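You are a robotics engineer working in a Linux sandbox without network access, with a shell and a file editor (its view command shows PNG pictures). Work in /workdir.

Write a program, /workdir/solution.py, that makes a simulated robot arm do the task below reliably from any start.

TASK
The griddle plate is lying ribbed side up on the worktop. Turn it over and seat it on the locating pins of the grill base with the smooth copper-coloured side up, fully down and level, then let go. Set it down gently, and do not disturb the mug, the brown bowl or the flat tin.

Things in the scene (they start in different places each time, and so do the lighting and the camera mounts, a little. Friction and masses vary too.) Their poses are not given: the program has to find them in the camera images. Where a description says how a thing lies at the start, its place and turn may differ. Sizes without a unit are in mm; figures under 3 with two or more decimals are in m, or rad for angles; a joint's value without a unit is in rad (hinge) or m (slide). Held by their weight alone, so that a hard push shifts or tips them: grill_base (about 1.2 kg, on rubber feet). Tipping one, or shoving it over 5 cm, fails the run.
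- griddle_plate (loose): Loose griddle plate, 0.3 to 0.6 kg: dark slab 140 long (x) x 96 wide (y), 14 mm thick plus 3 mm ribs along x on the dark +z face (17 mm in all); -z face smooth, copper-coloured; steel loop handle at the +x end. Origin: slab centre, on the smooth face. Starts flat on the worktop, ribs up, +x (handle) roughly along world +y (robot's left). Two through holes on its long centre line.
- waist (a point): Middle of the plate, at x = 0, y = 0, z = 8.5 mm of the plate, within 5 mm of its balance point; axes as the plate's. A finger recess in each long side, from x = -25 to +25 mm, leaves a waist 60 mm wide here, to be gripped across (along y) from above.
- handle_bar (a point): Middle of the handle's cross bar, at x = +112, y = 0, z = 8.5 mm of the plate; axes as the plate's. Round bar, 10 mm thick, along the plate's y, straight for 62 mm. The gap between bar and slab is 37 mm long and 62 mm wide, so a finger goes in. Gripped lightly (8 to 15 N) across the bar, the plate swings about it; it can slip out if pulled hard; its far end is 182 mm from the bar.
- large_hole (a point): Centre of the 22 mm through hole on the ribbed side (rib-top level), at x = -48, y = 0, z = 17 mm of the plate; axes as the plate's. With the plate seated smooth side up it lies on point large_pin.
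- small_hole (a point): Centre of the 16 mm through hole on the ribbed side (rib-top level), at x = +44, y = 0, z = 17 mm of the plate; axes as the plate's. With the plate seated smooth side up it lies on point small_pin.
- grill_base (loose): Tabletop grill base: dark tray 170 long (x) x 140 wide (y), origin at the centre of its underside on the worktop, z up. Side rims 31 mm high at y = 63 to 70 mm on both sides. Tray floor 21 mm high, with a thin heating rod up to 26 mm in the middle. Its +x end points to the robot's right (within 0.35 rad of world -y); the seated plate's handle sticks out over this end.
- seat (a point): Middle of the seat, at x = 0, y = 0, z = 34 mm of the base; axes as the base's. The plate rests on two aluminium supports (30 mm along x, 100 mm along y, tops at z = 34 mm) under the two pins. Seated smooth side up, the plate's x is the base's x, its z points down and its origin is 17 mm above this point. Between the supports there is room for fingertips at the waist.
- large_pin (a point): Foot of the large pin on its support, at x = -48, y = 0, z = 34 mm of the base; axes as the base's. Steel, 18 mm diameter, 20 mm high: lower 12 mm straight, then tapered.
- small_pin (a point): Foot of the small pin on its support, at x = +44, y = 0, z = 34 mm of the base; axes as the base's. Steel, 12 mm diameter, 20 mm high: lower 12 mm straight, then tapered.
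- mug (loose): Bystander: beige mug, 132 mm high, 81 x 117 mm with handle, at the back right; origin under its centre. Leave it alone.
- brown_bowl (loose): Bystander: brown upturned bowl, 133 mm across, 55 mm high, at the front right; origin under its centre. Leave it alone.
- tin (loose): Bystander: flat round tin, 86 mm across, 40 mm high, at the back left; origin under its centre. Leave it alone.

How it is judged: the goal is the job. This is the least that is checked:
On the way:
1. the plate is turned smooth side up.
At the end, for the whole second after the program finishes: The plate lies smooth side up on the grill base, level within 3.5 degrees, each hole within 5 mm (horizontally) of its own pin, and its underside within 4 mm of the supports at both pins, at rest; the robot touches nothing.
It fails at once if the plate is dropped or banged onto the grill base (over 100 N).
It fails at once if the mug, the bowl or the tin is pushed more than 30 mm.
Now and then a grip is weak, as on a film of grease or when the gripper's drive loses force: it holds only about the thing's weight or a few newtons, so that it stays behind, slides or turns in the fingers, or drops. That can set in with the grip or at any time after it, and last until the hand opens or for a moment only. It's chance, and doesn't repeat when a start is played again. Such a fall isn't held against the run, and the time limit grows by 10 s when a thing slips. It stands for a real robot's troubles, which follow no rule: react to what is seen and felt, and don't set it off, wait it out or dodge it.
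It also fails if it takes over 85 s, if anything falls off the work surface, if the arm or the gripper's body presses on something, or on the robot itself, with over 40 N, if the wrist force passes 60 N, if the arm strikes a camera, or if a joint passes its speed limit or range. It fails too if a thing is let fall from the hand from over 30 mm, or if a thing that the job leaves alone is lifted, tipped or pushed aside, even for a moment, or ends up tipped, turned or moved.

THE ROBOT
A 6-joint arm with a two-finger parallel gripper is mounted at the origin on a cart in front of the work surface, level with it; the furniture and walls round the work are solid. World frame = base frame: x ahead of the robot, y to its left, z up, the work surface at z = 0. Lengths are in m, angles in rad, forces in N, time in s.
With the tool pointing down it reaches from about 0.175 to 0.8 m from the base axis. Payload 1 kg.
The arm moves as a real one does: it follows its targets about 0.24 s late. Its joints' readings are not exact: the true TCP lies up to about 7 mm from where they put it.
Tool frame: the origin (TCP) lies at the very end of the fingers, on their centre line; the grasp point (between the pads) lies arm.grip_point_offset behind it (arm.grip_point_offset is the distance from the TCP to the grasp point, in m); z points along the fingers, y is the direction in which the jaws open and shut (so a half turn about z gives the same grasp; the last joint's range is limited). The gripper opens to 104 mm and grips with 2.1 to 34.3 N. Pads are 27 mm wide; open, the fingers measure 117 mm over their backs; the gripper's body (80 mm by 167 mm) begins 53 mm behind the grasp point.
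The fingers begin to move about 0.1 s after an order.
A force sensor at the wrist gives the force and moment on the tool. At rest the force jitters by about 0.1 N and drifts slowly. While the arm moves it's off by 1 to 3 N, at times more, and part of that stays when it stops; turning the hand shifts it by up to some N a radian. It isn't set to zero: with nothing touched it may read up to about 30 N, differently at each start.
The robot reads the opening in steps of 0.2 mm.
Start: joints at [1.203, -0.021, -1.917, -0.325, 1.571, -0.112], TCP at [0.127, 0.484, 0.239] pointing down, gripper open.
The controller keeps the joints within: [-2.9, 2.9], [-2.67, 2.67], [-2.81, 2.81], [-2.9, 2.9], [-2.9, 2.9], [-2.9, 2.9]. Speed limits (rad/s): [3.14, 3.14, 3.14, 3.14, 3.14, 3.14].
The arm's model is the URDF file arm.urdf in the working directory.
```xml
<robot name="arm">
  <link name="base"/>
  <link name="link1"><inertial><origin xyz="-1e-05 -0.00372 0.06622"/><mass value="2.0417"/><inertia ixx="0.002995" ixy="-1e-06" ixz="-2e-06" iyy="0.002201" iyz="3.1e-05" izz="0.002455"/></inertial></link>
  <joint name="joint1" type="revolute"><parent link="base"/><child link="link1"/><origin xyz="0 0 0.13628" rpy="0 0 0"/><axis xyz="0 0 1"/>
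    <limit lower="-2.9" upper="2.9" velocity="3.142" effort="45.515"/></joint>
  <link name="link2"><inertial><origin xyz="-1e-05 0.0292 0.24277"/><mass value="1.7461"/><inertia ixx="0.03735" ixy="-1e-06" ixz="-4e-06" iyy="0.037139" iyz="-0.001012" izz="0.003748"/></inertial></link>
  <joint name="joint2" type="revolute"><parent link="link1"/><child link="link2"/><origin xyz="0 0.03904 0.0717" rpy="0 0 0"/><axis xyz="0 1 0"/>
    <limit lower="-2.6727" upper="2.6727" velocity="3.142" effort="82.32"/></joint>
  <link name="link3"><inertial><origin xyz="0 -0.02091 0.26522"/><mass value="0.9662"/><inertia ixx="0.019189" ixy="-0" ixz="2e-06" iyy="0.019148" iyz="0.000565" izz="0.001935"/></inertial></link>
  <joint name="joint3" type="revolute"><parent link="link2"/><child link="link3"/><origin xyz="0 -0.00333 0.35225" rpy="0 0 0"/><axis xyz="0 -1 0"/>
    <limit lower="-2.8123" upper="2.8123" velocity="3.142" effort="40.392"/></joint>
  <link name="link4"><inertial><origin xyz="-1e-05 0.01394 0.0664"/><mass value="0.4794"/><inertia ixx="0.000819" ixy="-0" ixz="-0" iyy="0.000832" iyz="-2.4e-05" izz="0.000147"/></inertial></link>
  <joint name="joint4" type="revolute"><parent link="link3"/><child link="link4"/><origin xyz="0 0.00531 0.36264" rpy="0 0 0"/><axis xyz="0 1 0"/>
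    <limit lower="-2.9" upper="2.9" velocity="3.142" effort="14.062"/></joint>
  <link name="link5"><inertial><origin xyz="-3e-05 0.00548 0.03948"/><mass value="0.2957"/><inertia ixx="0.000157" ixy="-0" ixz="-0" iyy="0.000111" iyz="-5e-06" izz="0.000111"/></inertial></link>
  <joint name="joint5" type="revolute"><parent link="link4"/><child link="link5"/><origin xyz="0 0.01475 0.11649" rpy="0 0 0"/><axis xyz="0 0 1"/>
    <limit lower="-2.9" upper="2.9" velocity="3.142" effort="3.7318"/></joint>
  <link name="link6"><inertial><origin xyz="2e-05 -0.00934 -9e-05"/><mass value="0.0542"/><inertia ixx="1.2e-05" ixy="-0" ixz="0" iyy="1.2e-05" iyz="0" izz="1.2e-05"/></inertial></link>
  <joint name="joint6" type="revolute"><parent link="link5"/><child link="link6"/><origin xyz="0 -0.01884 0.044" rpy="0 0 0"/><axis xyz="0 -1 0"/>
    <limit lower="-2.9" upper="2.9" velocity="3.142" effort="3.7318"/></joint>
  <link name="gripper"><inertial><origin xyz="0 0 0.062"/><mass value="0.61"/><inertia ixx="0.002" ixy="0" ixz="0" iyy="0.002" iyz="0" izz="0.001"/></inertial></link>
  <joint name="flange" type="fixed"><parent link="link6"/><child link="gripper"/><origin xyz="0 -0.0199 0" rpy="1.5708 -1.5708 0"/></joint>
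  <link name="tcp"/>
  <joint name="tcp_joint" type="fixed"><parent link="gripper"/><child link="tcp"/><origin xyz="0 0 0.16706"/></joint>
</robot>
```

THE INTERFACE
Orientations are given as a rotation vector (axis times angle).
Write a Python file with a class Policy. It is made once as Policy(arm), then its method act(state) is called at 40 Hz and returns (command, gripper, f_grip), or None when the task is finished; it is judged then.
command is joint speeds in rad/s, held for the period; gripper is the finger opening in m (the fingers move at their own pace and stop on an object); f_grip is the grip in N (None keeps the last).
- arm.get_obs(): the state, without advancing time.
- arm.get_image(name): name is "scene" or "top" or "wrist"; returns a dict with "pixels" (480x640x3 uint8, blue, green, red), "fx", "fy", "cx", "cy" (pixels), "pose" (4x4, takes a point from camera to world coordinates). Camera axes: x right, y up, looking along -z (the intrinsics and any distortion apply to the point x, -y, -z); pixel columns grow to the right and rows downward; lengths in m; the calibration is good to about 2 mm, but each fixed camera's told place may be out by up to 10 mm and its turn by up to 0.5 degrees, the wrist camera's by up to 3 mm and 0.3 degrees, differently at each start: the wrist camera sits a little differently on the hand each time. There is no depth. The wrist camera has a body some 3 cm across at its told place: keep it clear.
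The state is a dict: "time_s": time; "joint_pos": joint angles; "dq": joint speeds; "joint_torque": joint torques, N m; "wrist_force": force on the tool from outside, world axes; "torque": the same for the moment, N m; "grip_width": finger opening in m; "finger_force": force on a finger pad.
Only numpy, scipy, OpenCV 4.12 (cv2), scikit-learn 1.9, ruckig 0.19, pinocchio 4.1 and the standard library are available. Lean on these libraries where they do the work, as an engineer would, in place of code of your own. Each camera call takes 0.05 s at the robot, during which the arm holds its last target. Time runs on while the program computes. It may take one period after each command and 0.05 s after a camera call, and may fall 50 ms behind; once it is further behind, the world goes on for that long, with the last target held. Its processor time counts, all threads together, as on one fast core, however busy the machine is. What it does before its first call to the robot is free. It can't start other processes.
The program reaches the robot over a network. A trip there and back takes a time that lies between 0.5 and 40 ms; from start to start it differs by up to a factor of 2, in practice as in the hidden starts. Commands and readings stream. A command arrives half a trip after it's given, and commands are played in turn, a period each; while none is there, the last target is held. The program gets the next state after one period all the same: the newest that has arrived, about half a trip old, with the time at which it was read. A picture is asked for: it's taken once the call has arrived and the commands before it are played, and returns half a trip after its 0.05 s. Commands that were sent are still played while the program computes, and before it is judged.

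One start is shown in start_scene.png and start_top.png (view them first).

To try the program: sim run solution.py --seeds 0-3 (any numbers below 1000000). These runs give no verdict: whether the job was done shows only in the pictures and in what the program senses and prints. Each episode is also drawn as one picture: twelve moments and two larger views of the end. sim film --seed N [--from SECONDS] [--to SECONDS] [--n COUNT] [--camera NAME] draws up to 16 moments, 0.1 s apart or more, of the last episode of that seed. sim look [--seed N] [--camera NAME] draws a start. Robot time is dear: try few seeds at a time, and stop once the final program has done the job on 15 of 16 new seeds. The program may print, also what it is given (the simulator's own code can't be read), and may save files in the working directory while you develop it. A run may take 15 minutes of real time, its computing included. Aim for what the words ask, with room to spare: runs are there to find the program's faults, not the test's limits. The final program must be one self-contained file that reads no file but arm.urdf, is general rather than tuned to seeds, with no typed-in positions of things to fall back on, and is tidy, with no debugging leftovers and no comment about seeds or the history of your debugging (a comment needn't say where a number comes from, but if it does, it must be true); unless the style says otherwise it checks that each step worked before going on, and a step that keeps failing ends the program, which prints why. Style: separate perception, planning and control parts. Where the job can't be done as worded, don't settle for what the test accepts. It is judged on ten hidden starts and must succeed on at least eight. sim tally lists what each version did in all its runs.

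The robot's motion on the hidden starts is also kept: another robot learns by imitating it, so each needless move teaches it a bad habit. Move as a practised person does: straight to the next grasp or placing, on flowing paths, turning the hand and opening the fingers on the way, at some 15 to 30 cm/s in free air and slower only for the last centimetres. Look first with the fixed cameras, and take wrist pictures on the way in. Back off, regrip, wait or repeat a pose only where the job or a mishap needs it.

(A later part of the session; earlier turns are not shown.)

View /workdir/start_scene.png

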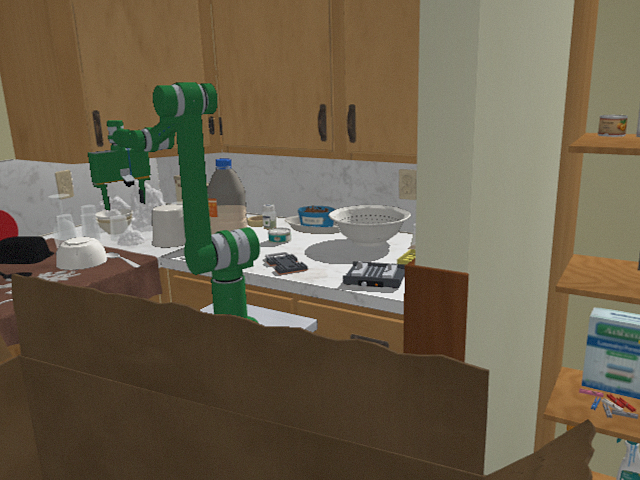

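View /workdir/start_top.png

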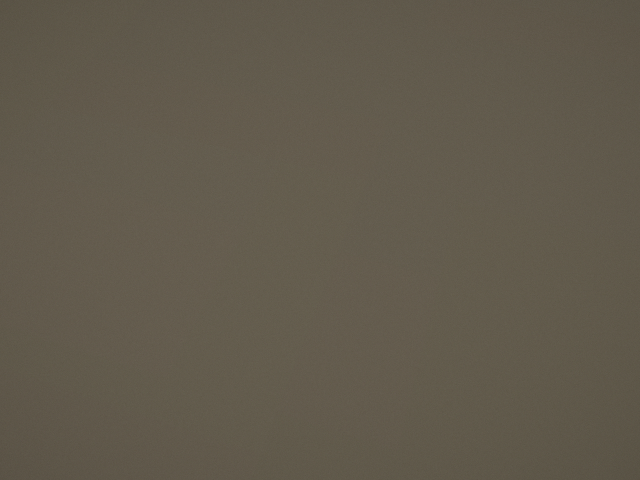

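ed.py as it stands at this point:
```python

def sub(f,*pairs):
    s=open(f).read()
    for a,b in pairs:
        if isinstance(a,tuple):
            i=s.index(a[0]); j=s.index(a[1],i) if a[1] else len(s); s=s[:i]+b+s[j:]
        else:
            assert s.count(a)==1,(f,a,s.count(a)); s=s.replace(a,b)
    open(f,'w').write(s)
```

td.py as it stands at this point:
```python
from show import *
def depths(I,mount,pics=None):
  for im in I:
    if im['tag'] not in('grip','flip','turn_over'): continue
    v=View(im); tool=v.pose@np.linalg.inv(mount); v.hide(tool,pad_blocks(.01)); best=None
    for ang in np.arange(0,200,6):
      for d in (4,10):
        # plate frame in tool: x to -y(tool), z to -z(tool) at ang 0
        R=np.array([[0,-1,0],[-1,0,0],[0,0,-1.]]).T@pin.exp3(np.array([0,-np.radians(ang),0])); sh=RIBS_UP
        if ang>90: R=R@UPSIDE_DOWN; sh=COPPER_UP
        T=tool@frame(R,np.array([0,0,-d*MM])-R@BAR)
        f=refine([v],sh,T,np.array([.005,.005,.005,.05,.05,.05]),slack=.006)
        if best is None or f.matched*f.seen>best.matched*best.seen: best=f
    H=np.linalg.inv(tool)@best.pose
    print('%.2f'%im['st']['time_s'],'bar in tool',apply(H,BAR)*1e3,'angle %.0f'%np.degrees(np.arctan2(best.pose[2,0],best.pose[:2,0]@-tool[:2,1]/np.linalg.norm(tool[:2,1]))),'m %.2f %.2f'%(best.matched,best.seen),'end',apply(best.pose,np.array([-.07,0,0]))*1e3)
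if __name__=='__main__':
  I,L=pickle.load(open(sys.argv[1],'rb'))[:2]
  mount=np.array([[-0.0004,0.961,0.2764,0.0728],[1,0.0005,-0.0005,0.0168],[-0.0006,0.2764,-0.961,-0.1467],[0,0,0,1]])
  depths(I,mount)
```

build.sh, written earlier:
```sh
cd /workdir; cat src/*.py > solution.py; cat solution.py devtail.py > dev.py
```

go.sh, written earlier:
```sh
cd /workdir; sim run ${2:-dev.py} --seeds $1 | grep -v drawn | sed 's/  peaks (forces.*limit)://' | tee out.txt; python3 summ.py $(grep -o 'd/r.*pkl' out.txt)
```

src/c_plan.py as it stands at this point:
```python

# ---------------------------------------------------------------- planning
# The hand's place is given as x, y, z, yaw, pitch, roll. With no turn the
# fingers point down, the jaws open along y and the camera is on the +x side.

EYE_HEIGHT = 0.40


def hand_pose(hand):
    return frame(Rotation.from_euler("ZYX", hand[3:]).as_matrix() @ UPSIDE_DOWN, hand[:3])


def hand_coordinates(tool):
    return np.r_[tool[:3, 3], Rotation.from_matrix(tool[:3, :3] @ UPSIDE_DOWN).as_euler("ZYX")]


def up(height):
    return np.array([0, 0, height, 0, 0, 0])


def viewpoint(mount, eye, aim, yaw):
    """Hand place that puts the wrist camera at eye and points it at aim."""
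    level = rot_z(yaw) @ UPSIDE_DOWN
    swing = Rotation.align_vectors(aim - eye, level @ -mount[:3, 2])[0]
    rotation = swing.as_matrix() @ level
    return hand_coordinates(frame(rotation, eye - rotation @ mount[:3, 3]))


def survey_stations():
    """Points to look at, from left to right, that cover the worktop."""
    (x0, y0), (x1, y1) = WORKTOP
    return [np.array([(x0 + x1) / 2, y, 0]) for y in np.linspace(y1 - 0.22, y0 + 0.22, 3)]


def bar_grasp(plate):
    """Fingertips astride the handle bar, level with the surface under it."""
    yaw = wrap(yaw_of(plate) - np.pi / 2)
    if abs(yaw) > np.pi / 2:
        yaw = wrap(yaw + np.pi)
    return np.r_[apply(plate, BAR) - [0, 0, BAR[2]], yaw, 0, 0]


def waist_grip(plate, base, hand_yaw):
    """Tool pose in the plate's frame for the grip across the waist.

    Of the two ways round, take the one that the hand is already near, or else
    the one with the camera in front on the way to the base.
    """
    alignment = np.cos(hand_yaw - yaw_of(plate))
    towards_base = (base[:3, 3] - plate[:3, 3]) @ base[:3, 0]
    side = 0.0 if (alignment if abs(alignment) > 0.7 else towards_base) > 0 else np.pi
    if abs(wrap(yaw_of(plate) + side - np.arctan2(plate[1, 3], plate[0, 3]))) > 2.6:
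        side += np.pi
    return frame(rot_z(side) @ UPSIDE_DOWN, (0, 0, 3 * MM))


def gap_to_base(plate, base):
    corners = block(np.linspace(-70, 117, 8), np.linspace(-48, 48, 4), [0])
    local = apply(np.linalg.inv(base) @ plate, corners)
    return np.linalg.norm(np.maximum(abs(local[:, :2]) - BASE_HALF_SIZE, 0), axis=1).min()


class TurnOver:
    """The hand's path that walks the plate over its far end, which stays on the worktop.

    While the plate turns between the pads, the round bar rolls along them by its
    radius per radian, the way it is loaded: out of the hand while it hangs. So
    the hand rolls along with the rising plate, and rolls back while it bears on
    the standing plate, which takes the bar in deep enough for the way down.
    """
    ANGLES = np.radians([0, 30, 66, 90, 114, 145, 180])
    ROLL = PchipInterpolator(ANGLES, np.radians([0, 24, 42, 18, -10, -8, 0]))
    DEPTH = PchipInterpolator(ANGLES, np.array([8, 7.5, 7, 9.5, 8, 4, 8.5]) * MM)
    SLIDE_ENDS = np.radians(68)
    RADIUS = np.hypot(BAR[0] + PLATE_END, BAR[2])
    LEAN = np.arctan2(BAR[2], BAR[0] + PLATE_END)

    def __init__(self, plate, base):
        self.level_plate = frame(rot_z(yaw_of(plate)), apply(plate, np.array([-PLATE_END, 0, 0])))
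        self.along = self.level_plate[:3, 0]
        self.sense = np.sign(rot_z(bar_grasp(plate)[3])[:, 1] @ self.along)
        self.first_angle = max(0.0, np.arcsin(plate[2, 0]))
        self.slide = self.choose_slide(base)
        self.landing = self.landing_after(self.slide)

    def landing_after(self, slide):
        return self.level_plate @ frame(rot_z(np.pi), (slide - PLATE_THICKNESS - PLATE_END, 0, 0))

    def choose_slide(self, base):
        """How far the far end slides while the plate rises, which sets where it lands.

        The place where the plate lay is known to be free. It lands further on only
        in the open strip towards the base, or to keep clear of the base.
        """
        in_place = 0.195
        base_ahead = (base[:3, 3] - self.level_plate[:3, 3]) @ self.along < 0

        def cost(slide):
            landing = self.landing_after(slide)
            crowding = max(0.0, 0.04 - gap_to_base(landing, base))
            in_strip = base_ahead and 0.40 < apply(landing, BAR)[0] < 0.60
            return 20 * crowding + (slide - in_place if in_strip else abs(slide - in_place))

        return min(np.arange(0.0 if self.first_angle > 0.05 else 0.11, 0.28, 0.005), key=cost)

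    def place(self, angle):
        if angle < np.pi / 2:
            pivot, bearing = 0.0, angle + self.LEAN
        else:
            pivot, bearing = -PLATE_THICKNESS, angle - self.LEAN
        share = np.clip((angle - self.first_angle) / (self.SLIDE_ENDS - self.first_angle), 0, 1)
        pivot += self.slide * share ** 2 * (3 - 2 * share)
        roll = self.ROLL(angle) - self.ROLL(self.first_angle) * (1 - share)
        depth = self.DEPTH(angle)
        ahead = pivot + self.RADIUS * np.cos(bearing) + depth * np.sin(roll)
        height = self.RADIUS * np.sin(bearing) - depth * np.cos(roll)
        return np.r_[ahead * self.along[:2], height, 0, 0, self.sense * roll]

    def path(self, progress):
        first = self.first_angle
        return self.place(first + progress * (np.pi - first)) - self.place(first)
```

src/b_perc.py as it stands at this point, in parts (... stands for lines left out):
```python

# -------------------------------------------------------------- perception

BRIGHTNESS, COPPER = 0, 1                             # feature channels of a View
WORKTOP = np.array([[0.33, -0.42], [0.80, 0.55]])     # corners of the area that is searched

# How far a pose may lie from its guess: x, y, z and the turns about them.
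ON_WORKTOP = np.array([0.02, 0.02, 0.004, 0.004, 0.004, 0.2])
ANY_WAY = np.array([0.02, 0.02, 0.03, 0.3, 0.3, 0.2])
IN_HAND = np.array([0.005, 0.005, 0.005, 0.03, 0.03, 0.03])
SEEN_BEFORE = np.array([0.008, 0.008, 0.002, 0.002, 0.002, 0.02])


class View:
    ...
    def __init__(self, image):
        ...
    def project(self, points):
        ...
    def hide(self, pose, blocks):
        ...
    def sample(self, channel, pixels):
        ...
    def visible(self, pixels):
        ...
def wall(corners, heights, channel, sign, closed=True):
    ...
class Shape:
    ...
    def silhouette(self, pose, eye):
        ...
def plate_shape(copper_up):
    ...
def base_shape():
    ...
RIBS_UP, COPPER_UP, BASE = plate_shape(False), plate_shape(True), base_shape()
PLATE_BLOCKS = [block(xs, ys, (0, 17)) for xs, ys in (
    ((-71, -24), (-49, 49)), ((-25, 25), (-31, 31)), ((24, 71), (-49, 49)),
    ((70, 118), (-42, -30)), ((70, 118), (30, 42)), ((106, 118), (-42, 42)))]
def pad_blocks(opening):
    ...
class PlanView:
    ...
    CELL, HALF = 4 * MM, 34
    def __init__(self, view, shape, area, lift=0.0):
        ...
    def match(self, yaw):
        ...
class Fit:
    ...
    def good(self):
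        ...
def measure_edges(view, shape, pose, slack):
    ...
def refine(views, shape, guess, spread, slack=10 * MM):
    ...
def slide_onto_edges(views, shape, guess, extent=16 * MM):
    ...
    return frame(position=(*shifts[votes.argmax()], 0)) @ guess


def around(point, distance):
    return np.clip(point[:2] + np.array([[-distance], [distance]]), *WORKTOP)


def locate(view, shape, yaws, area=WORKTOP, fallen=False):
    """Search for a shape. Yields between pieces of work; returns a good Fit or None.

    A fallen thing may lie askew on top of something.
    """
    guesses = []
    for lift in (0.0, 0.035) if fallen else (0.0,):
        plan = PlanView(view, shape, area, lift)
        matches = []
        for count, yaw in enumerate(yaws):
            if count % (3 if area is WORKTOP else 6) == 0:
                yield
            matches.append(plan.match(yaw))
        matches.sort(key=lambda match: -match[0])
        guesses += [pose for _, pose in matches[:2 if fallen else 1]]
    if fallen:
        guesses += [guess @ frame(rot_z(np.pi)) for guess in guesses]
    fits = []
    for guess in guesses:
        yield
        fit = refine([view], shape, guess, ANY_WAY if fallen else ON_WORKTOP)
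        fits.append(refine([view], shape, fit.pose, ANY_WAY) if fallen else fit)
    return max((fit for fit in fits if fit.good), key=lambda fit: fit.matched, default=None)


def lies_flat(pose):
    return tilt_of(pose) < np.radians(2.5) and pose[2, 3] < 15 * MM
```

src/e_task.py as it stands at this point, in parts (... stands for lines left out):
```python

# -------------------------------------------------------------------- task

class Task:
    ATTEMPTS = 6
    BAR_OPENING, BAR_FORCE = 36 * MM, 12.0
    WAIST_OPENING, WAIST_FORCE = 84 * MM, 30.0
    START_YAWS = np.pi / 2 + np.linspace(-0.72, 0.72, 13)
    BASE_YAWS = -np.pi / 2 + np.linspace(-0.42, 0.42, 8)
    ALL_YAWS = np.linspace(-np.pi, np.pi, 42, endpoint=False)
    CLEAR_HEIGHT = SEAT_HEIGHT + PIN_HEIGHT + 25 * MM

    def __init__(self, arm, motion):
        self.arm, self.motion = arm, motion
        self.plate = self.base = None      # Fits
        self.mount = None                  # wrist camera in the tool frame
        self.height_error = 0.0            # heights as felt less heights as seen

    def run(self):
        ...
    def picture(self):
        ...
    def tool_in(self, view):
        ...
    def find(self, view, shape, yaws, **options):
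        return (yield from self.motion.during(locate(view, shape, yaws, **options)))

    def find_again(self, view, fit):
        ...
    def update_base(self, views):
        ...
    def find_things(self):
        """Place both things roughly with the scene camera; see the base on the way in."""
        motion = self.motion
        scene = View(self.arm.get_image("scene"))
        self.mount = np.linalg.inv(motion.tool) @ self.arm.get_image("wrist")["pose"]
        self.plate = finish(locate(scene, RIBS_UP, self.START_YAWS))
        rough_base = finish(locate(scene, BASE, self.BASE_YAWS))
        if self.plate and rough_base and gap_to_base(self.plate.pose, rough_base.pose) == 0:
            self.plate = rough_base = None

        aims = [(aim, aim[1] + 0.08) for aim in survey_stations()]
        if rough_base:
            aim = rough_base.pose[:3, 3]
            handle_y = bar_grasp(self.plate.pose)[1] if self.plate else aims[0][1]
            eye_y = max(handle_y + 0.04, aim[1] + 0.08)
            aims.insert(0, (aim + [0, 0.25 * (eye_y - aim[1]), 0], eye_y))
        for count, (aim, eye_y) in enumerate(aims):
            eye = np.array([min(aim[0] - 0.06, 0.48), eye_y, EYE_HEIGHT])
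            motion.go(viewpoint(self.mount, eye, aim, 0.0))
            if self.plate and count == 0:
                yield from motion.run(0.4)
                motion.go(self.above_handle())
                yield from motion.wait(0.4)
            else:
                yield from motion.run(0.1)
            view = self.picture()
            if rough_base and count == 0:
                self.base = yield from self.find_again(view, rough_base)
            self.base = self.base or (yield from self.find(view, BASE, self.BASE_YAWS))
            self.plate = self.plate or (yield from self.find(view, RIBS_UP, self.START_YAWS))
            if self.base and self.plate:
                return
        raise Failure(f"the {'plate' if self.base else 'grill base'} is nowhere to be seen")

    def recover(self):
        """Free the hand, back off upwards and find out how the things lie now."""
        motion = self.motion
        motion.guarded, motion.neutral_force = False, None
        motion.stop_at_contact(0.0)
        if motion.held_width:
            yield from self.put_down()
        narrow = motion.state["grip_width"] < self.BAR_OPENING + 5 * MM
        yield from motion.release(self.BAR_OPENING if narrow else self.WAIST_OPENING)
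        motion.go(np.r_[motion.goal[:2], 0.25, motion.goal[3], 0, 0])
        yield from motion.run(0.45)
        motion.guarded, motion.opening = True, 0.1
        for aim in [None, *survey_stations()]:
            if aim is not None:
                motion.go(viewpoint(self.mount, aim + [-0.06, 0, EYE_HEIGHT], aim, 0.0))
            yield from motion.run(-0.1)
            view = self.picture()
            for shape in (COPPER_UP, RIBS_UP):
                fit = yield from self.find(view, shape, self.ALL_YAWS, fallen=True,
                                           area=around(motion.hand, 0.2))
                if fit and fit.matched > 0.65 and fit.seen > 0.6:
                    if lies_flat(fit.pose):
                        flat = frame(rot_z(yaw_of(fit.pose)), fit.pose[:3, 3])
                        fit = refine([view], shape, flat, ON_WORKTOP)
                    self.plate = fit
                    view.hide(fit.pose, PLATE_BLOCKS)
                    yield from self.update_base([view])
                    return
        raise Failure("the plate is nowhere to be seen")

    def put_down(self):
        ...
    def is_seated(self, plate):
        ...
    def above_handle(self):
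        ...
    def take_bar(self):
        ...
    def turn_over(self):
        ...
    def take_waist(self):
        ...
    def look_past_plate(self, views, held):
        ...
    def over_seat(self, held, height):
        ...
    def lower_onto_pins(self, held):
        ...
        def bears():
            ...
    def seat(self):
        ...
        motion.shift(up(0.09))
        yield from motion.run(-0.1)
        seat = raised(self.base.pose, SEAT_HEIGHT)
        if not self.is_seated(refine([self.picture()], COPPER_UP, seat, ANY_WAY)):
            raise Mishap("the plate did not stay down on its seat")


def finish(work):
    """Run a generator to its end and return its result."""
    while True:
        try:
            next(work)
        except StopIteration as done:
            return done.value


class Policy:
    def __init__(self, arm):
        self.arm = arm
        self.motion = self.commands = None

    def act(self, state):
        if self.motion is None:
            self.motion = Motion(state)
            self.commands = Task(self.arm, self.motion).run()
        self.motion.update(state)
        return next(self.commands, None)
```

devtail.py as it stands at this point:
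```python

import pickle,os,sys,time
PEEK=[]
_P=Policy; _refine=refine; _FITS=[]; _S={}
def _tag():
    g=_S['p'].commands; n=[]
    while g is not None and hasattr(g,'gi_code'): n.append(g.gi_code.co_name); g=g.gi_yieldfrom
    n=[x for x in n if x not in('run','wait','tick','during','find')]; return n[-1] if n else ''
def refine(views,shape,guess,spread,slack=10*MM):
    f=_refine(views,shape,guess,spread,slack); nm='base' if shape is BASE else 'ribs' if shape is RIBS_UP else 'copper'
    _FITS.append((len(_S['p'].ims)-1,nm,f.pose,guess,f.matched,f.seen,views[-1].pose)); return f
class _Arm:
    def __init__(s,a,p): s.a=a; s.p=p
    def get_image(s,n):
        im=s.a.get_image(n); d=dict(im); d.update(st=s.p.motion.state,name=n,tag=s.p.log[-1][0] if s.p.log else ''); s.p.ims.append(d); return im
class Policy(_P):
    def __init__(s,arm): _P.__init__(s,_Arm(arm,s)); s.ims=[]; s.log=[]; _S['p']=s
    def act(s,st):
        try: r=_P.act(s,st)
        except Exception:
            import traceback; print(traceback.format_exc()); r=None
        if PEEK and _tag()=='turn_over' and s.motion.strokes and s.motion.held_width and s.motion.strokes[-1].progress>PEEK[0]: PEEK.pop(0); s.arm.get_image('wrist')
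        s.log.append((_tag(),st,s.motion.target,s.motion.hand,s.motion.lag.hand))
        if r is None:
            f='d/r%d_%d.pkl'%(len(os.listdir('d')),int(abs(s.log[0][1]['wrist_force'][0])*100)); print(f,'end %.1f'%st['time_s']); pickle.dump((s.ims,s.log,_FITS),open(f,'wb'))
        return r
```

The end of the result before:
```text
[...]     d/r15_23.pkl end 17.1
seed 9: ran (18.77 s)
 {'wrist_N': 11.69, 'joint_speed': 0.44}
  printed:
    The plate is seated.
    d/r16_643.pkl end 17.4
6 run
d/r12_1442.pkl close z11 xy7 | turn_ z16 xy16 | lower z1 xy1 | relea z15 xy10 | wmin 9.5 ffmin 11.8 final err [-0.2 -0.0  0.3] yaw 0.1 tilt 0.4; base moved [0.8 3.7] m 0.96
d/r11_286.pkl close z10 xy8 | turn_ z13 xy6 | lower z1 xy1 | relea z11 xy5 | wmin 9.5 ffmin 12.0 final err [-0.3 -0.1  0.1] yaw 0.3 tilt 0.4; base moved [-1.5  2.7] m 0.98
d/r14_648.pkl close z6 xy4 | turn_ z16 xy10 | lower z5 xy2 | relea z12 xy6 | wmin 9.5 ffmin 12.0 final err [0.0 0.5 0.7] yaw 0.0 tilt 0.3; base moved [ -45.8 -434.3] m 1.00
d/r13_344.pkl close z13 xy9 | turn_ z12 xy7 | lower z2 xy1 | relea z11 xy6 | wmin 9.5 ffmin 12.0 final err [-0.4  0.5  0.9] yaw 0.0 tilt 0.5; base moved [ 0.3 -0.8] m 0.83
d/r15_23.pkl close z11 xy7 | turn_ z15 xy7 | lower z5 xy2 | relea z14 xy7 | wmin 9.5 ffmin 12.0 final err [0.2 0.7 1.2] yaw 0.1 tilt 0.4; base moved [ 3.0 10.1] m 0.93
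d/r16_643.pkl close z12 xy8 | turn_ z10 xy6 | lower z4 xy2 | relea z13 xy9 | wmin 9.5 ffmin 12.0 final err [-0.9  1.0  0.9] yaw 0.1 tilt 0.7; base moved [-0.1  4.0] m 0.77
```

```bash
cd /workdir; python3 show.py d/r12_1442.pkl 6 9 4;  python3 show.py d/r14_648.pkl d/r12_1442.pkl
```

View /workdir/t.png

```text
d/r12_1442.pkl
  0  0.00 scene               ribs     435.3   201.3  -0.3 yaw   75.72 tilt  0.08  0.00 m 0.64 s 0.66 moved [ 5.3  9.3 -0.3]
  0  0.00 scene               base     495.8   -78.5   0.1 yaw -103.85 tilt  0.07 -0.01 m 0.81 s 1.00 moved [-2.2 -2.5  0.1]
  2  1.95 wrist  find_things  base     506.2   -81.6  -6.6 yaw -101.89 tilt  0.08  0.07 m 0.81 s 0.95 moved [-1.6 -3.1 -6.6]
  3  2.55 wrist  take_bar     ribs     444.5   196.4  -6.3 yaw   75.06 tilt  0.06 -0.01 m 0.94 s 1.00 moved [-2.8 -0.9 -6.3]
  4 10.10 wrist  take_waist   copper   442.0   184.7  -6.6 yaw -104.75 tilt  0.07 -0.05 m 0.99 s 0.97 moved [ 0.6  3.9 -6.6]
  5 13.38 wrist  seat         copper   494.6   -28.8  69.6 yaw -102.26 tilt  0.36  0.43 m 0.95 s 0.39 moved [ 1.2 -0.5 -2.3]
  5 13.38 wrist  seat         base     507.3   -78.1  -7.0 yaw -102.22 tilt  0.07  0.05 m 1.00 s 0.29 moved [-0.9 -0.5 -0.4]
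  6 13.91 wrist  seat         copper   508.2   -78.5  62.8 yaw -102.04 tilt  0.04  0.23 m 0.95 s 0.39 moved [-0.2  0.0  0.1]
  6 13.91 wrist  seat         base     507.0   -77.9  -6.3 yaw -102.16 tilt  0.05 -0.01 m 0.96 s 0.47 moved [-0.3  0.2  0.7]
  7 16.58 wrist  seat         copper   507.0   -77.7  28.0 yaw -102.07 tilt  0.35 -0.22 m 0.95 s 0.80 moved [0.1 0.2 0.3]
turn_over  6.00 [484.5 347.6 142.9] [-15.1   0.1  38.9] v   0 dr [-0.5 -0.6 -2.3] F [0.0 0.0 0.0] w 9.5 12.0
turn_over  6.10 [482.3 338.6 151.8] [-15.1   0.0  39.9] v 137 dr [-0.4 -0.8 -2.0] F [-0.1  1.9  0.2] w 9.5 12.0
turn_over  6.20 [479.2 325.9 158.5] [-15.1   0.0  38.5] v 150 dr [ 0.0 -0.4 -1.7] F [0.1 2.5 0.7] w 9.5 12.0
turn_over  6.30 [476.2 311.8 164.0] [-15.4   0.1  34.8] v 155 dr [ 1.2  1.3 -0.6] F [-0.7  1.6  2.7] w 9.5 12.0
turn_over  6.40 [471.2 298.9 167.9] [-15.1  -0.0  29.5] v 142 dr [0.8 5.7 1.2] F [1.4 3.6 5.3] w 9.5 12.0
turn_over  6.50 [467.9 282.6 171.3] [-15.2  -0.2  23.5] v 170 dr [2.4 7.6 3.7] F [-1.5  5.3  8.3] w 9.5 12.0
turn_over  6.60 [463.9 264.9 172.0] [-15.3  -0.4  16.2] v 186 dr [3.4 8.7 4.5] F [-2.5  4.4 11.7] w 9.5 12.0
turn_over  6.70 [459.4 245.8 171.1] [-15.4  -0.6   8.2] v 198 dr [4.0 8.7 4.8] F [-2.6  2.7 13.9] w 9.5 12.0
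turn_over  6.80 [454.8 226.4 169.4] [-15.1  -0.8   1.0] v 206 dr [4.4 8.0 5.7] F [-4.1  4.8 14.0] w 9.5 12.0
turn_over  6.90 [450.0 207.2 166.4] [-14.9  -1.1  -4.0] v 192 dr [4.5 6.9 6.9] F [-1.9  2.9 15.1] w 9.5 12.0
turn_over  7.00 [446.1 187.8 161.5] [-14.8  -1.3  -6.9] v 203 dr [5.1 4.5 7.8] F [-2.5 -0.4 16.2] w 9.5 12.0
turn_over  7.10 [442.7 167.9 154.4] [-14.9  -1.4  -8.3] v 224 dr [6.0 0.7 8.0] F [-3.7 -3.7 13.4] w 9.8 12.0
turn_over  7.20 [439.2 150.7 145.8] [-14.9  -1.5  -8.9] v 192 dr [ 6.5 -1.3  8.3] F [-6.7 -5.3 17.5] w 9.8 12.0
turn_over  7.30 [435.9 134.3 135.2] [-15.0  -1.7  -9.2] v 199 dr [ 6.9 -3.8  8.2] F [-5.1 -8.5 20.1] w 10.0 11.9
turn_over  7.40 [432.5 119.1 123.0] [-15.0  -1.8  -9.2] v 201 dr [ 7.0 -6.2  8.2] F [ -8.1 -10.9  19.1] w 10.2 11.9
turn_over  7.50 [426.0 114.0 105.2] [-15.2  -0.6  -7.3] v 212 dr [3.6 0.3 4.2] F [-1.7  1.0  4.1] w 9.5 12.0
turn_over  7.60 [422.4 104.2  88.3] [-15.0  -0.5  -6.8] v 198 dr [2.6 0.6 2.7] F [-0.5  1.9  5.3] w 9.5 12.0
turn_over  7.70 [420.2  94.4  71.3] [-15.0  -0.5  -6.0] v 197 dr [ 2.7 -0.6  2.3] F [ 0.1 -0.7  4.7] w 9.5 12.0
turn_over  7.80 [418.4  87.7  53.6] [-15.0  -0.5  -4.7] v 186 dr [ 2.7 -0.5  2.1] F [ 0.7 -0.7  2.4] w 9.5 12.0
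turn_over  7.90 [416.8  82.4  36.2] [-15.0  -0.4  -3.4] v 179 dr [ 2.4 -0.7  2.0] F [0.7 0.9 2.9] w 9.5 12.0
turn_over  8.00 [415.6  79.4  21.2] [-15.0  -0.4  -2.1] v 145 dr [ 2.1 -0.6  2.0] F [-0.9  1.6  2.4] w 9.5 12.0
turn_over  8.10 [414.8  77.8  10.4] [-15.0  -0.4  -1.2] v  97 dr [ 1.8 -0.4  2.3] F [-0.2 -0.9  1.1] w 9.5 12.0
turn_over  8.20 [414.4  77.2   4.0] [-15.0  -0.4  -0.5] v  55 dr [ 1.7 -0.1  2.5] F [ 0.6 -0.2  1.7] w 9.5 12.0
release    8.30 [414.3  76.9   0.5] [-15.0  -0.4  -0.2] v  30 dr [ 1.7 -0.0  2.4] F [0.6 1.4 2.5] w 9.5 12.0
release    8.40 [414.4  77.0  -1.2] [-15.0  -0.5   0.1] v  14 dr [1.8 0.3 2.3] F [-0.4  2.3  3.1] w 11.6 0.0
turn_over  8.50 [414.6  77.3  -1.9] [-14.9  -0.5   0.1] v  13 dr [2.0 0.7 2.3] F [-0.3  2.2  3.3] w 30.6 0.0
turn_over  8.60 [414.4  77.5  -2.5] [-14.9  -0.4   0.2] v   6 dr [1.8 0.9 2.1] F [0.4 1.8 3.0] w 35.4 0.0
turn_over  8.70 [414.0  77.0  -2.6] [-14.9  -0.4   0.1] v   9 dr [1.4 0.4 1.3] F [0.7 2.1 2.9] w 35.9 0.0
take_waist 8.80 [413.4  75.9   1.8] [-15.0  -0.2  -0.1] v  65 dr [ 0.8 -0.6  0.7] F [1.4 2.1 3.1] w 36.1 0.0
take_waist 8.90 [412.8  76.0  13.7] [-15.0  -0.1  -0.1] v 135 dr [ 0.2 -0.6 -0.0] F [1.1 3.7 2.8] w 36.1 0.0
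take_waist 9.00 [413.4  76.1  32.0] [-15.6  -0.1  -0.1] v 197 dr [ 0.6 -1.1 -0.7] F [1.3 1.6 2.5] w 38.1 0.0
d/r14_648.pkl
  0  0.00 scene               ribs     584.3   223.0  -0.1 yaw   65.82 tilt  0.02  0.01 m 0.62 s 1.00 moved [ 6.3  3.0 -0.1]
  0  0.00 scene               base     532.9  -188.8   0.6 yaw  -96.33 tilt -0.04  0.02 m 0.52 s 1.00 moved [-1.1 -0.8  0.6]
  2  1.96 wrist  find_things  base     550.2   228.1  -1.1 yaw  -86.49 tilt  0.01  0.01 m 0.10 s 0.98 moved [ 0.2  0.1 -1.1]
  3  3.38 wrist  find_things  base     677.0  -214.3  -0.8 yaw  -86.88 tilt  0.02 -0.00 m 0.35 s 0.42 moved [-5.0  5.7 -0.8]
  4  4.83 wrist  find_things  base     503.1  -208.6  -2.4 yaw  -95.91 tilt  0.04  0.02 m 1.00 s 0.78 moved [-2.9 -4.6 -2.4]
  5  7.18 wrist  take_bar     ribs     552.8   194.2  -2.3 yaw   65.58 tilt  0.06  0.00 m 0.90 s 0.95 moved [-3.5 -0.8 -2.3]
  6 15.06 wrist  take_waist   copper   534.2   151.8  -2.4 yaw -114.66 tilt  0.05 -0.08 m 0.99 s 0.97 moved [ 0.8  0.4 -2.4]
  7 18.71 wrist  seat         copper   507.6  -155.4  78.1 yaw  -98.53 tilt  0.46  0.04 m 0.90 s 0.39 moved [ 0.5 -0.3  2.2]
  7 18.71 wrist  seat         base     504.5  -206.5  -2.5 yaw  -96.04 tilt  0.04 -0.01 m 1.00 s 0.20 moved [-0.6  0.1 -0.1]
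  8 19.26 wrist  seat         copper   505.7  -207.2  68.4 yaw  -96.02 tilt -0.11  0.24 m 0.94 s 0.39 moved [-0.0  0.0  0.1]
  8 19.26 wrist  seat         base     504.5  -206.3  -2.4 yaw  -96.09 tilt  0.03 -0.04 m 1.00 s 0.37 moved [-0.0  0.3  0.1]
  9 21.94 wrist  seat         copper   505.0  -206.4  32.3 yaw  -96.06 tilt  0.19 -0.31 m 0.95 s 0.79 moved [ 0.5 -0.1  0.7]
d/r12_1442.pkl
  0  0.00 scene               ribs     435.3   201.3  -0.3 yaw   75.72 tilt  0.08  0.00 m 0.64 s 0.66 moved [ 5.3  9.3 -0.3]
  0  0.00 scene               base     495.8   -78.5   0.1 yaw -103.85 tilt  0.07 -0.01 m 0.81 s 1.00 moved [-2.2 -2.5  0.1]
  2  1.95 wrist  find_things  base     506.2   -81.6  -6.6 yaw -101.89 tilt  0.08  0.07 m 0.81 s 0.95 moved [-1.6 -3.1 -6.6]
  3  2.55 wrist  take_bar     ribs     444.5   196.4  -6.3 yaw   75.06 tilt  0.06 -0.01 m 0.94 s 1.00 moved [-2.8 -0.9 -6.3]
  4 10.10 wrist  take_waist   copper   442.0   184.7  -6.6 yaw -104.75 tilt  0.07 -0.05 m 0.99 s 0.97 moved [ 0.6  3.9 -6.6]
  5 13.38 wrist  seat         copper   494.6   -28.8  69.6 yaw -102.26 tilt  0.36  0.43 m 0.95 s 0.39 moved [ 1.2 -0.5 -2.3]
  5 13.38 wrist  seat         base     507.3   -78.1  -7.0 yaw -102.22 tilt  0.07  0.05 m 1.00 s 0.29 moved [-0.9 -0.5 -0.4]
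  6 13.91 wrist  seat         copper   508.2   -78.5  62.8 yaw -102.04 tilt  0.04  0.23 m 0.95 s 0.39 moved [-0.2  0.0  0.1]
  6 13.91 wrist  seat         base     507.0   -77.9  -6.3 yaw -102.16 tilt  0.05 -0.01 m 0.96 s 0.47 moved [-0.3  0.2  0.7]
  7 16.58 wrist  seat         copper   507.0   -77.7  28.0 yaw -102.07 tilt  0.35 -0.22 m 0.95 s 0.80 moved [0.1 0.2 0.3]
```

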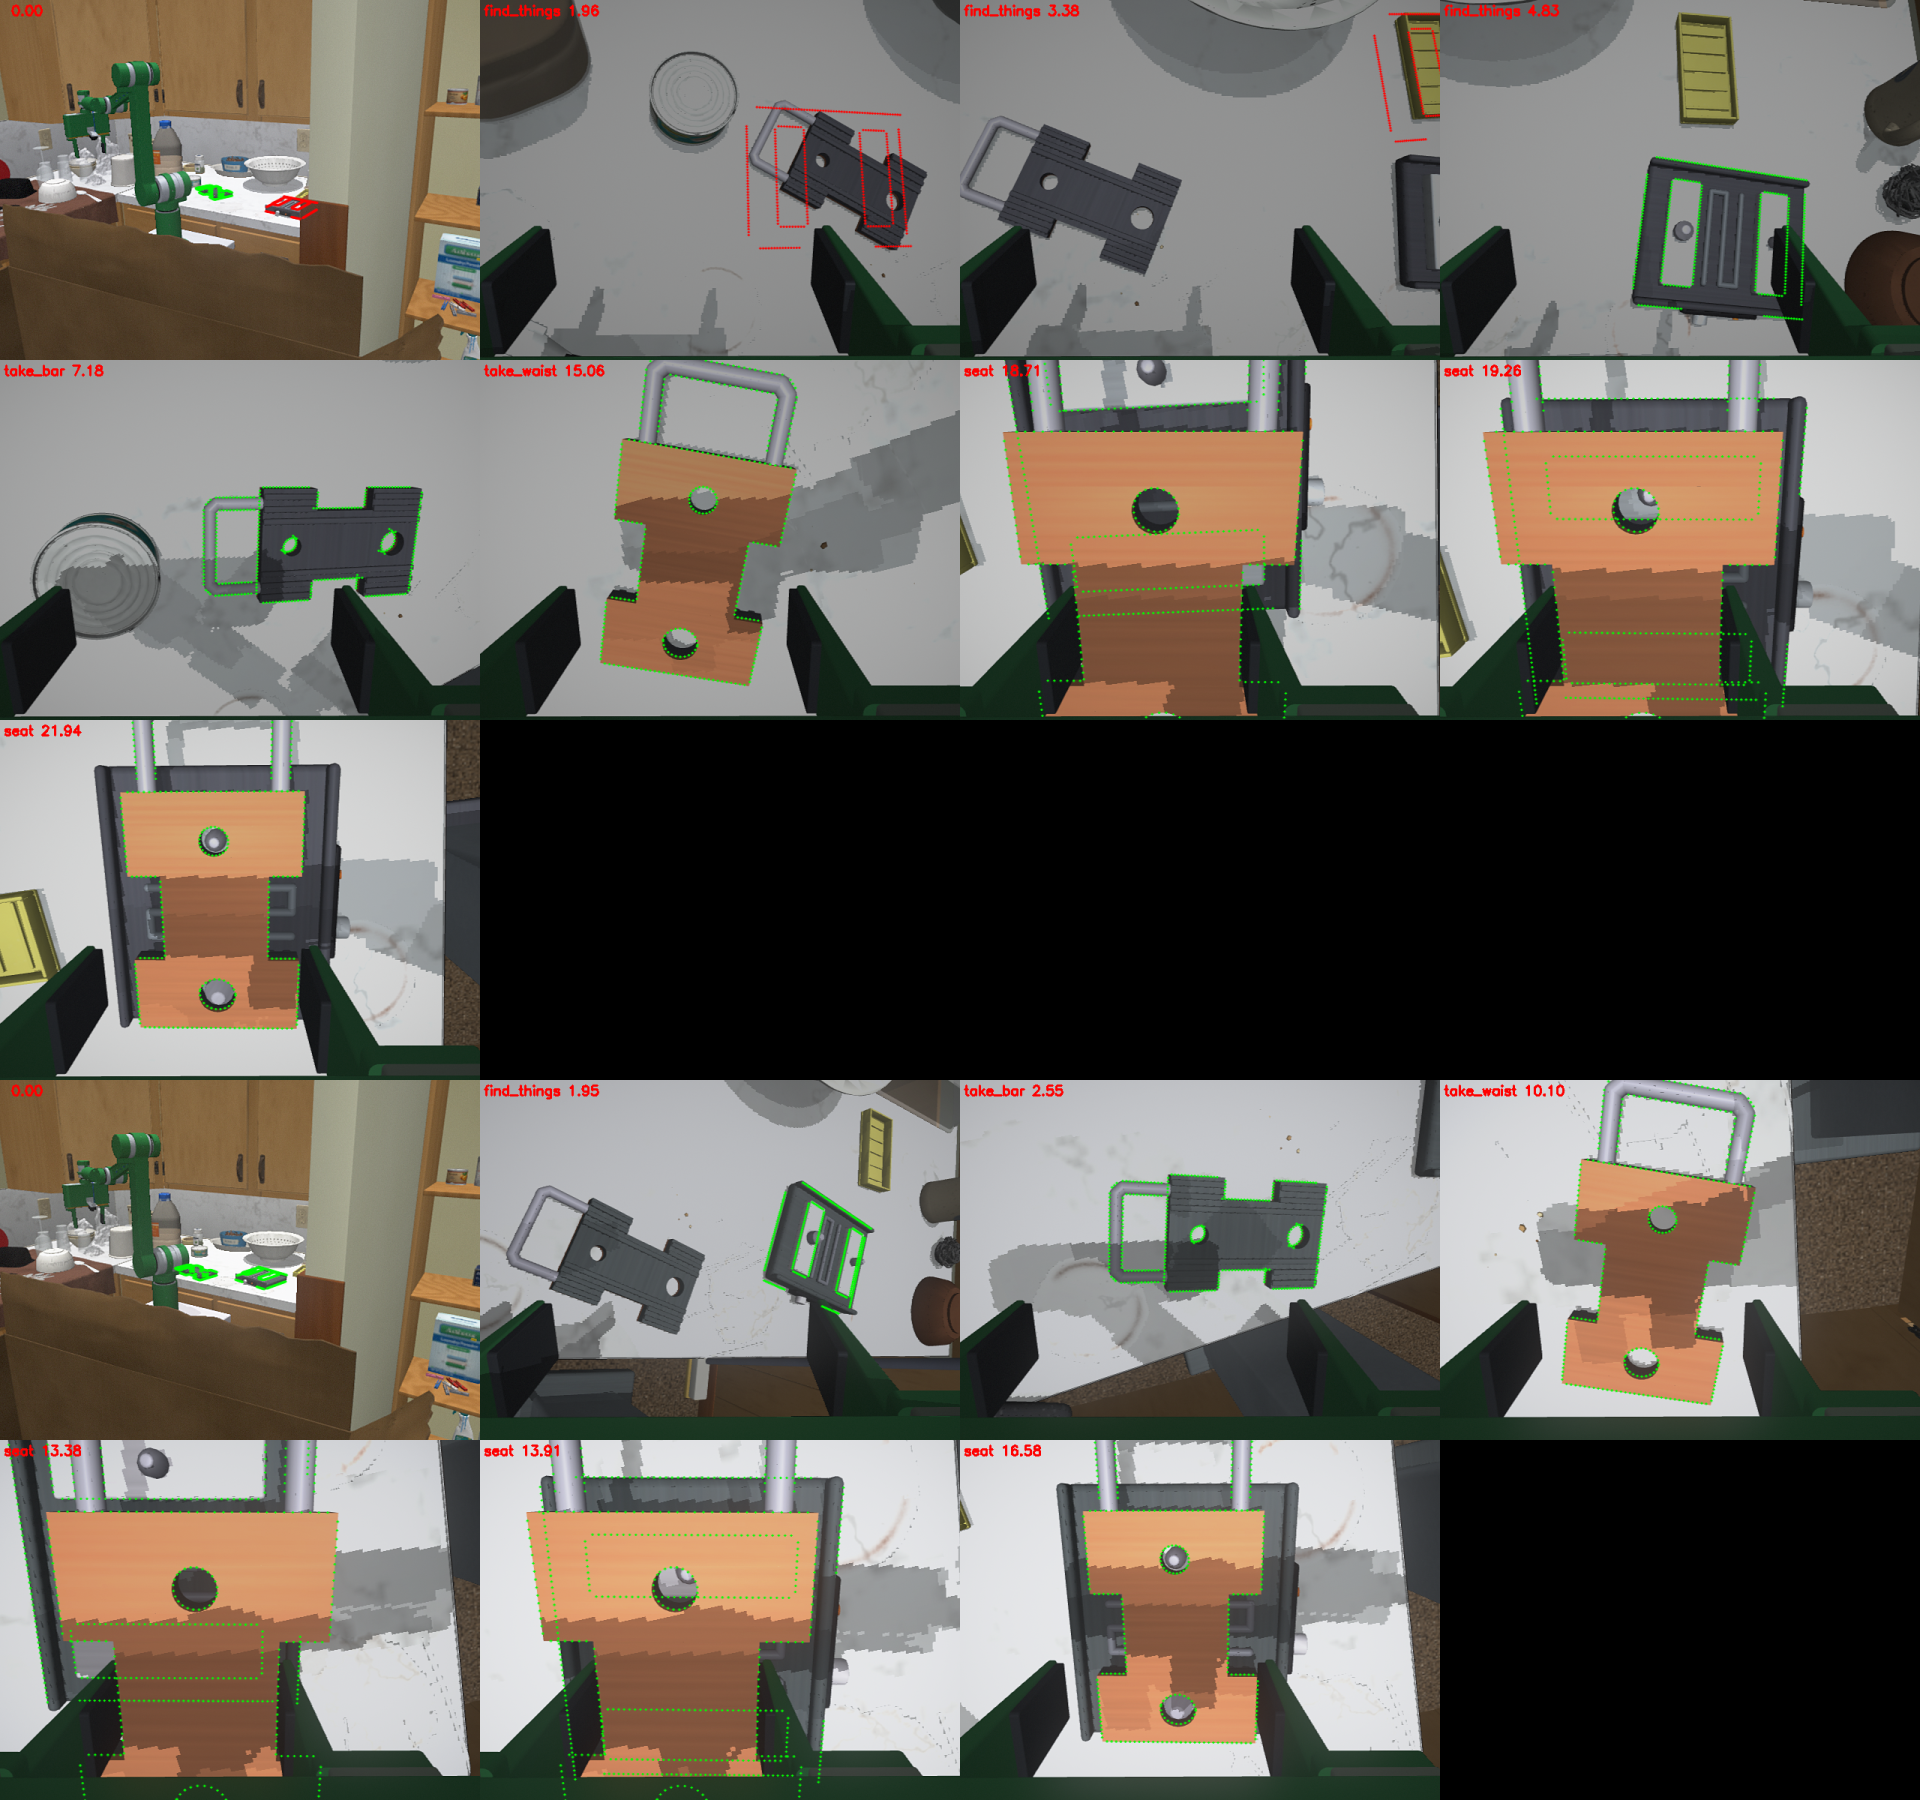

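```bash
cd /workdir; python3 - <<'E'
from ed import sub
sub('src/c_plan.py',('[8, 7.5, 7, 9.5, 8, 4, 8.5]','[8, 7.5, 7, 10, 10.5, 7, 8.5]'),
('    SLIDE_ENDS =','''    # The arm gives under the load, so the far end trails; the hand leads by that much.
    LEAD = PchipInterpolator(ANGLES, np.array([0, 3, 14, 6, 0, 0, 0]) * MM)
    SLIDE_ENDS ='''),
('pivot += self.slide * share ** 2 * (3 - 2 * share)','pivot += self.slide * share ** 2 * (3 - 2 * share) + self.LEAD(angle)'))
sub('src/b_perc.py',('def locate(view, shape, yaws, area=WORKTOP, fallen=False):\n    """Search for a shape. Yields between pieces of work; returns a good Fit or None.','def locate(view, shape, yaws, area=WORKTOP, fallen=False):\n    """Search for a shape. Yields between pieces of work; returns the best Fit.'),
('max((fit for fit in fits if fit.good), key=lambda fit: fit.matched, default=None)','max(fits, key=lambda fit: (fit.good, fit.matched))'))
sub('src/e_task.py',('36 * MM, 12.0','30 * MM, 12.0'),
('        return (yield from self.motion.during(locate(view, shape, yaws, **options)))\n','        fit = yield from self.motion.during(locate(view, shape, yaws, **options))\n        return fit if fit.good else None\n'),
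(('        self.plate = finish(','        aims = [('),'        self.plate, rough_base = first_impression(scene)\n'),
(('def finish(','class Policy'),''),
('''    START_YAWS = np.pi / 2 + np.linspace(-0.72, 0.72, 13)
    BASE_YAWS = -np.pi / 2 + np.linspace(-0.42, 0.42, 8)
    ALL_YAWS = np.linspace(-np.pi, np.pi, 42, endpoint=False)
''',''))
s=open('src/e_task.py').read().replace('self.START_YAWS','START_YAWS').replace('self.BASE_YAWS','BASE_YAWS').replace('self.ALL_YAWS','ALL_YAWS'); open('src/e_task.py','w').write(s)
sub('src/b_perc.py',('\n# How far a pose','''START_YAWS = np.pi / 2 + np.linspace(-0.72, 0.72, 13)
BASE_YAWS = -np.pi / 2 + np.linspace(-0.42, 0.42, 8)
ALL_YAWS = np.linspace(-np.pi, np.pi, 42, endpoint=False)

# How far a pose'''),
('def lies_flat(','''def finish(work):
    """Run a generator to its end and return its result."""
    while True:
        try:
            next(work)
        except StopIteration as done:
            return done.value


def first_impression(scene):
    """Rough Fits of plate and base in the distant scene picture; None for a hidden one."""
    fits = [finish(locate(scene, RIBS_UP, START_YAWS)), finish(locate(scene, BASE, BASE_YAWS))]
    if np.linalg.norm(fits[0].pose[:2, 3] - fits[1].pose[:2, 3]) < 0.15:
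        min(fits, key=lambda fit: fit.matched).matched = 0.0
    return [fit if fit.matched > 0.4 else None for fit in fits]


def lies_flat('''))
sub('devtail.py',("        s.log.append(","""        if r is not None and INJ:
            tag,delay,mode=INJ[0]; t=st['time_s']
            if 't0' not in _S and _tag()==tag and s.motion.held_width: _S['t0']=t; _S['w']=s.motion.held_width
            if 't0' in _S and t>_S['t0']+delay:
                if r[1]>0: INJ.pop(0); del _S['t0']
                elif mode=='weak': r=(r[0],r[1],2.1)
                elif t<_S['t0']+delay+.3: r=(r[0],_S['w']+.006,r[2])
        s.log.append("""),("PEEK=[]","PEEK=[]; INJ=[]"))
E
sh build.sh; sed 's/PEEK=\[\]/PEEK=[.44,.85,.999]/' dev.py > dev_peek.py; sh go.sh 4,6,13 dev_peek.py || true;  for r in $(grep -o 'd/r.*pkl' out.txt); do python3 td.py $r; done
```

```text
seed 4: ran (23.23 s, 0.05 s of it while the program computed)
 {'wrist_N': 12.43, 'joint_speed': 0.58}
  printed:
    At 12.4 s the plate slipped out of the hand.
    The plate is seated.
    d/r19_1442.pkl end 21.9
seed 6: ran (19.26 s)
 {'wrist_N': 10.29, 'joint_speed': 0.57}
  printed:
    The plate is seated.
    d/r17_648.pkl end 17.9
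seed 13: ran (20.63 s)
 {'wrist_N': 10.11, 'joint_speed': 0.45}
  printed:
    The plate is seated.
    d/r18_303.pkl end 19.3
3 run
d/r19_1442.pkl close z11 xy8 | turn_ z10 xy7 | lower z2 xy2 | relea z15 xy11 | wmin 9.5 ffmin 12.0 final err [0.1 0.3 0.3] yaw 0.1 tilt 0.3; base moved [0.8 3.7] m 0.95
d/r17_648.pkl close z6 xy5 | turn_ z11 xy6 | lower z5 xy2 | relea z13 xy6 | wmin 9.5 ffmin 12.0 final err [-0.3  1.0  0.8] yaw -0.0 tilt 0.4; base moved [1.5 9.0] m 0.99
d/r18_303.pkl close z9 xy7 | turn_ z11 xy6 | lower z5 xy2 | relea z11 xy7 | wmin 9.5 ffmin 12.0 final err [-1.6  0.6 -0.2] yaw 0.3 tilt 0.5; base moved [0.8 2.1] m 0.97
6.12 bar in tool [-1.7  0.0 -4.2] angle 62 m 0.76 0.59 end [461.7 268.6  -5.9]
7.45 bar in tool [ -1.5   1.3 -12.4] angle 136 m 0.77 0.49 end [453.4 249.6  -4.3]
8.13 bar in tool [ -1.9   0.2 -11.8] angle 171 m 0.82 0.27 end [455.8 253.2  -6.2]
6.83 bar in tool [-1.4  0.9 -8.2] angle 61 m 0.75 0.58 end [565.4 227.2  -3.6]
8.15 bar in tool [ -2.4   1.3 -11.4] angle 138 m 0.64 0.47 end [558.3 216.6  -1.7]
8.82 bar in tool [ -1.8   0.7 -15.8] angle 171 m 0.80 0.27 end [559.9 216.7  -2.7]
7.60 bar in tool [-2.1  1.5 -7.8] angle 61 m 0.79 0.59 end [538.7 -63.8  -4.0]
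8.97 bar in tool [ -2.9   2.4 -13.7] angle 138 m 0.68 0.46 end [537.8 -77.7  -0.8]
9.68 bar in tool [ -2.7   1.4 -15.6] angle 171 m 0.85 0.27 end [540.0 -70.9  -4.0]
```

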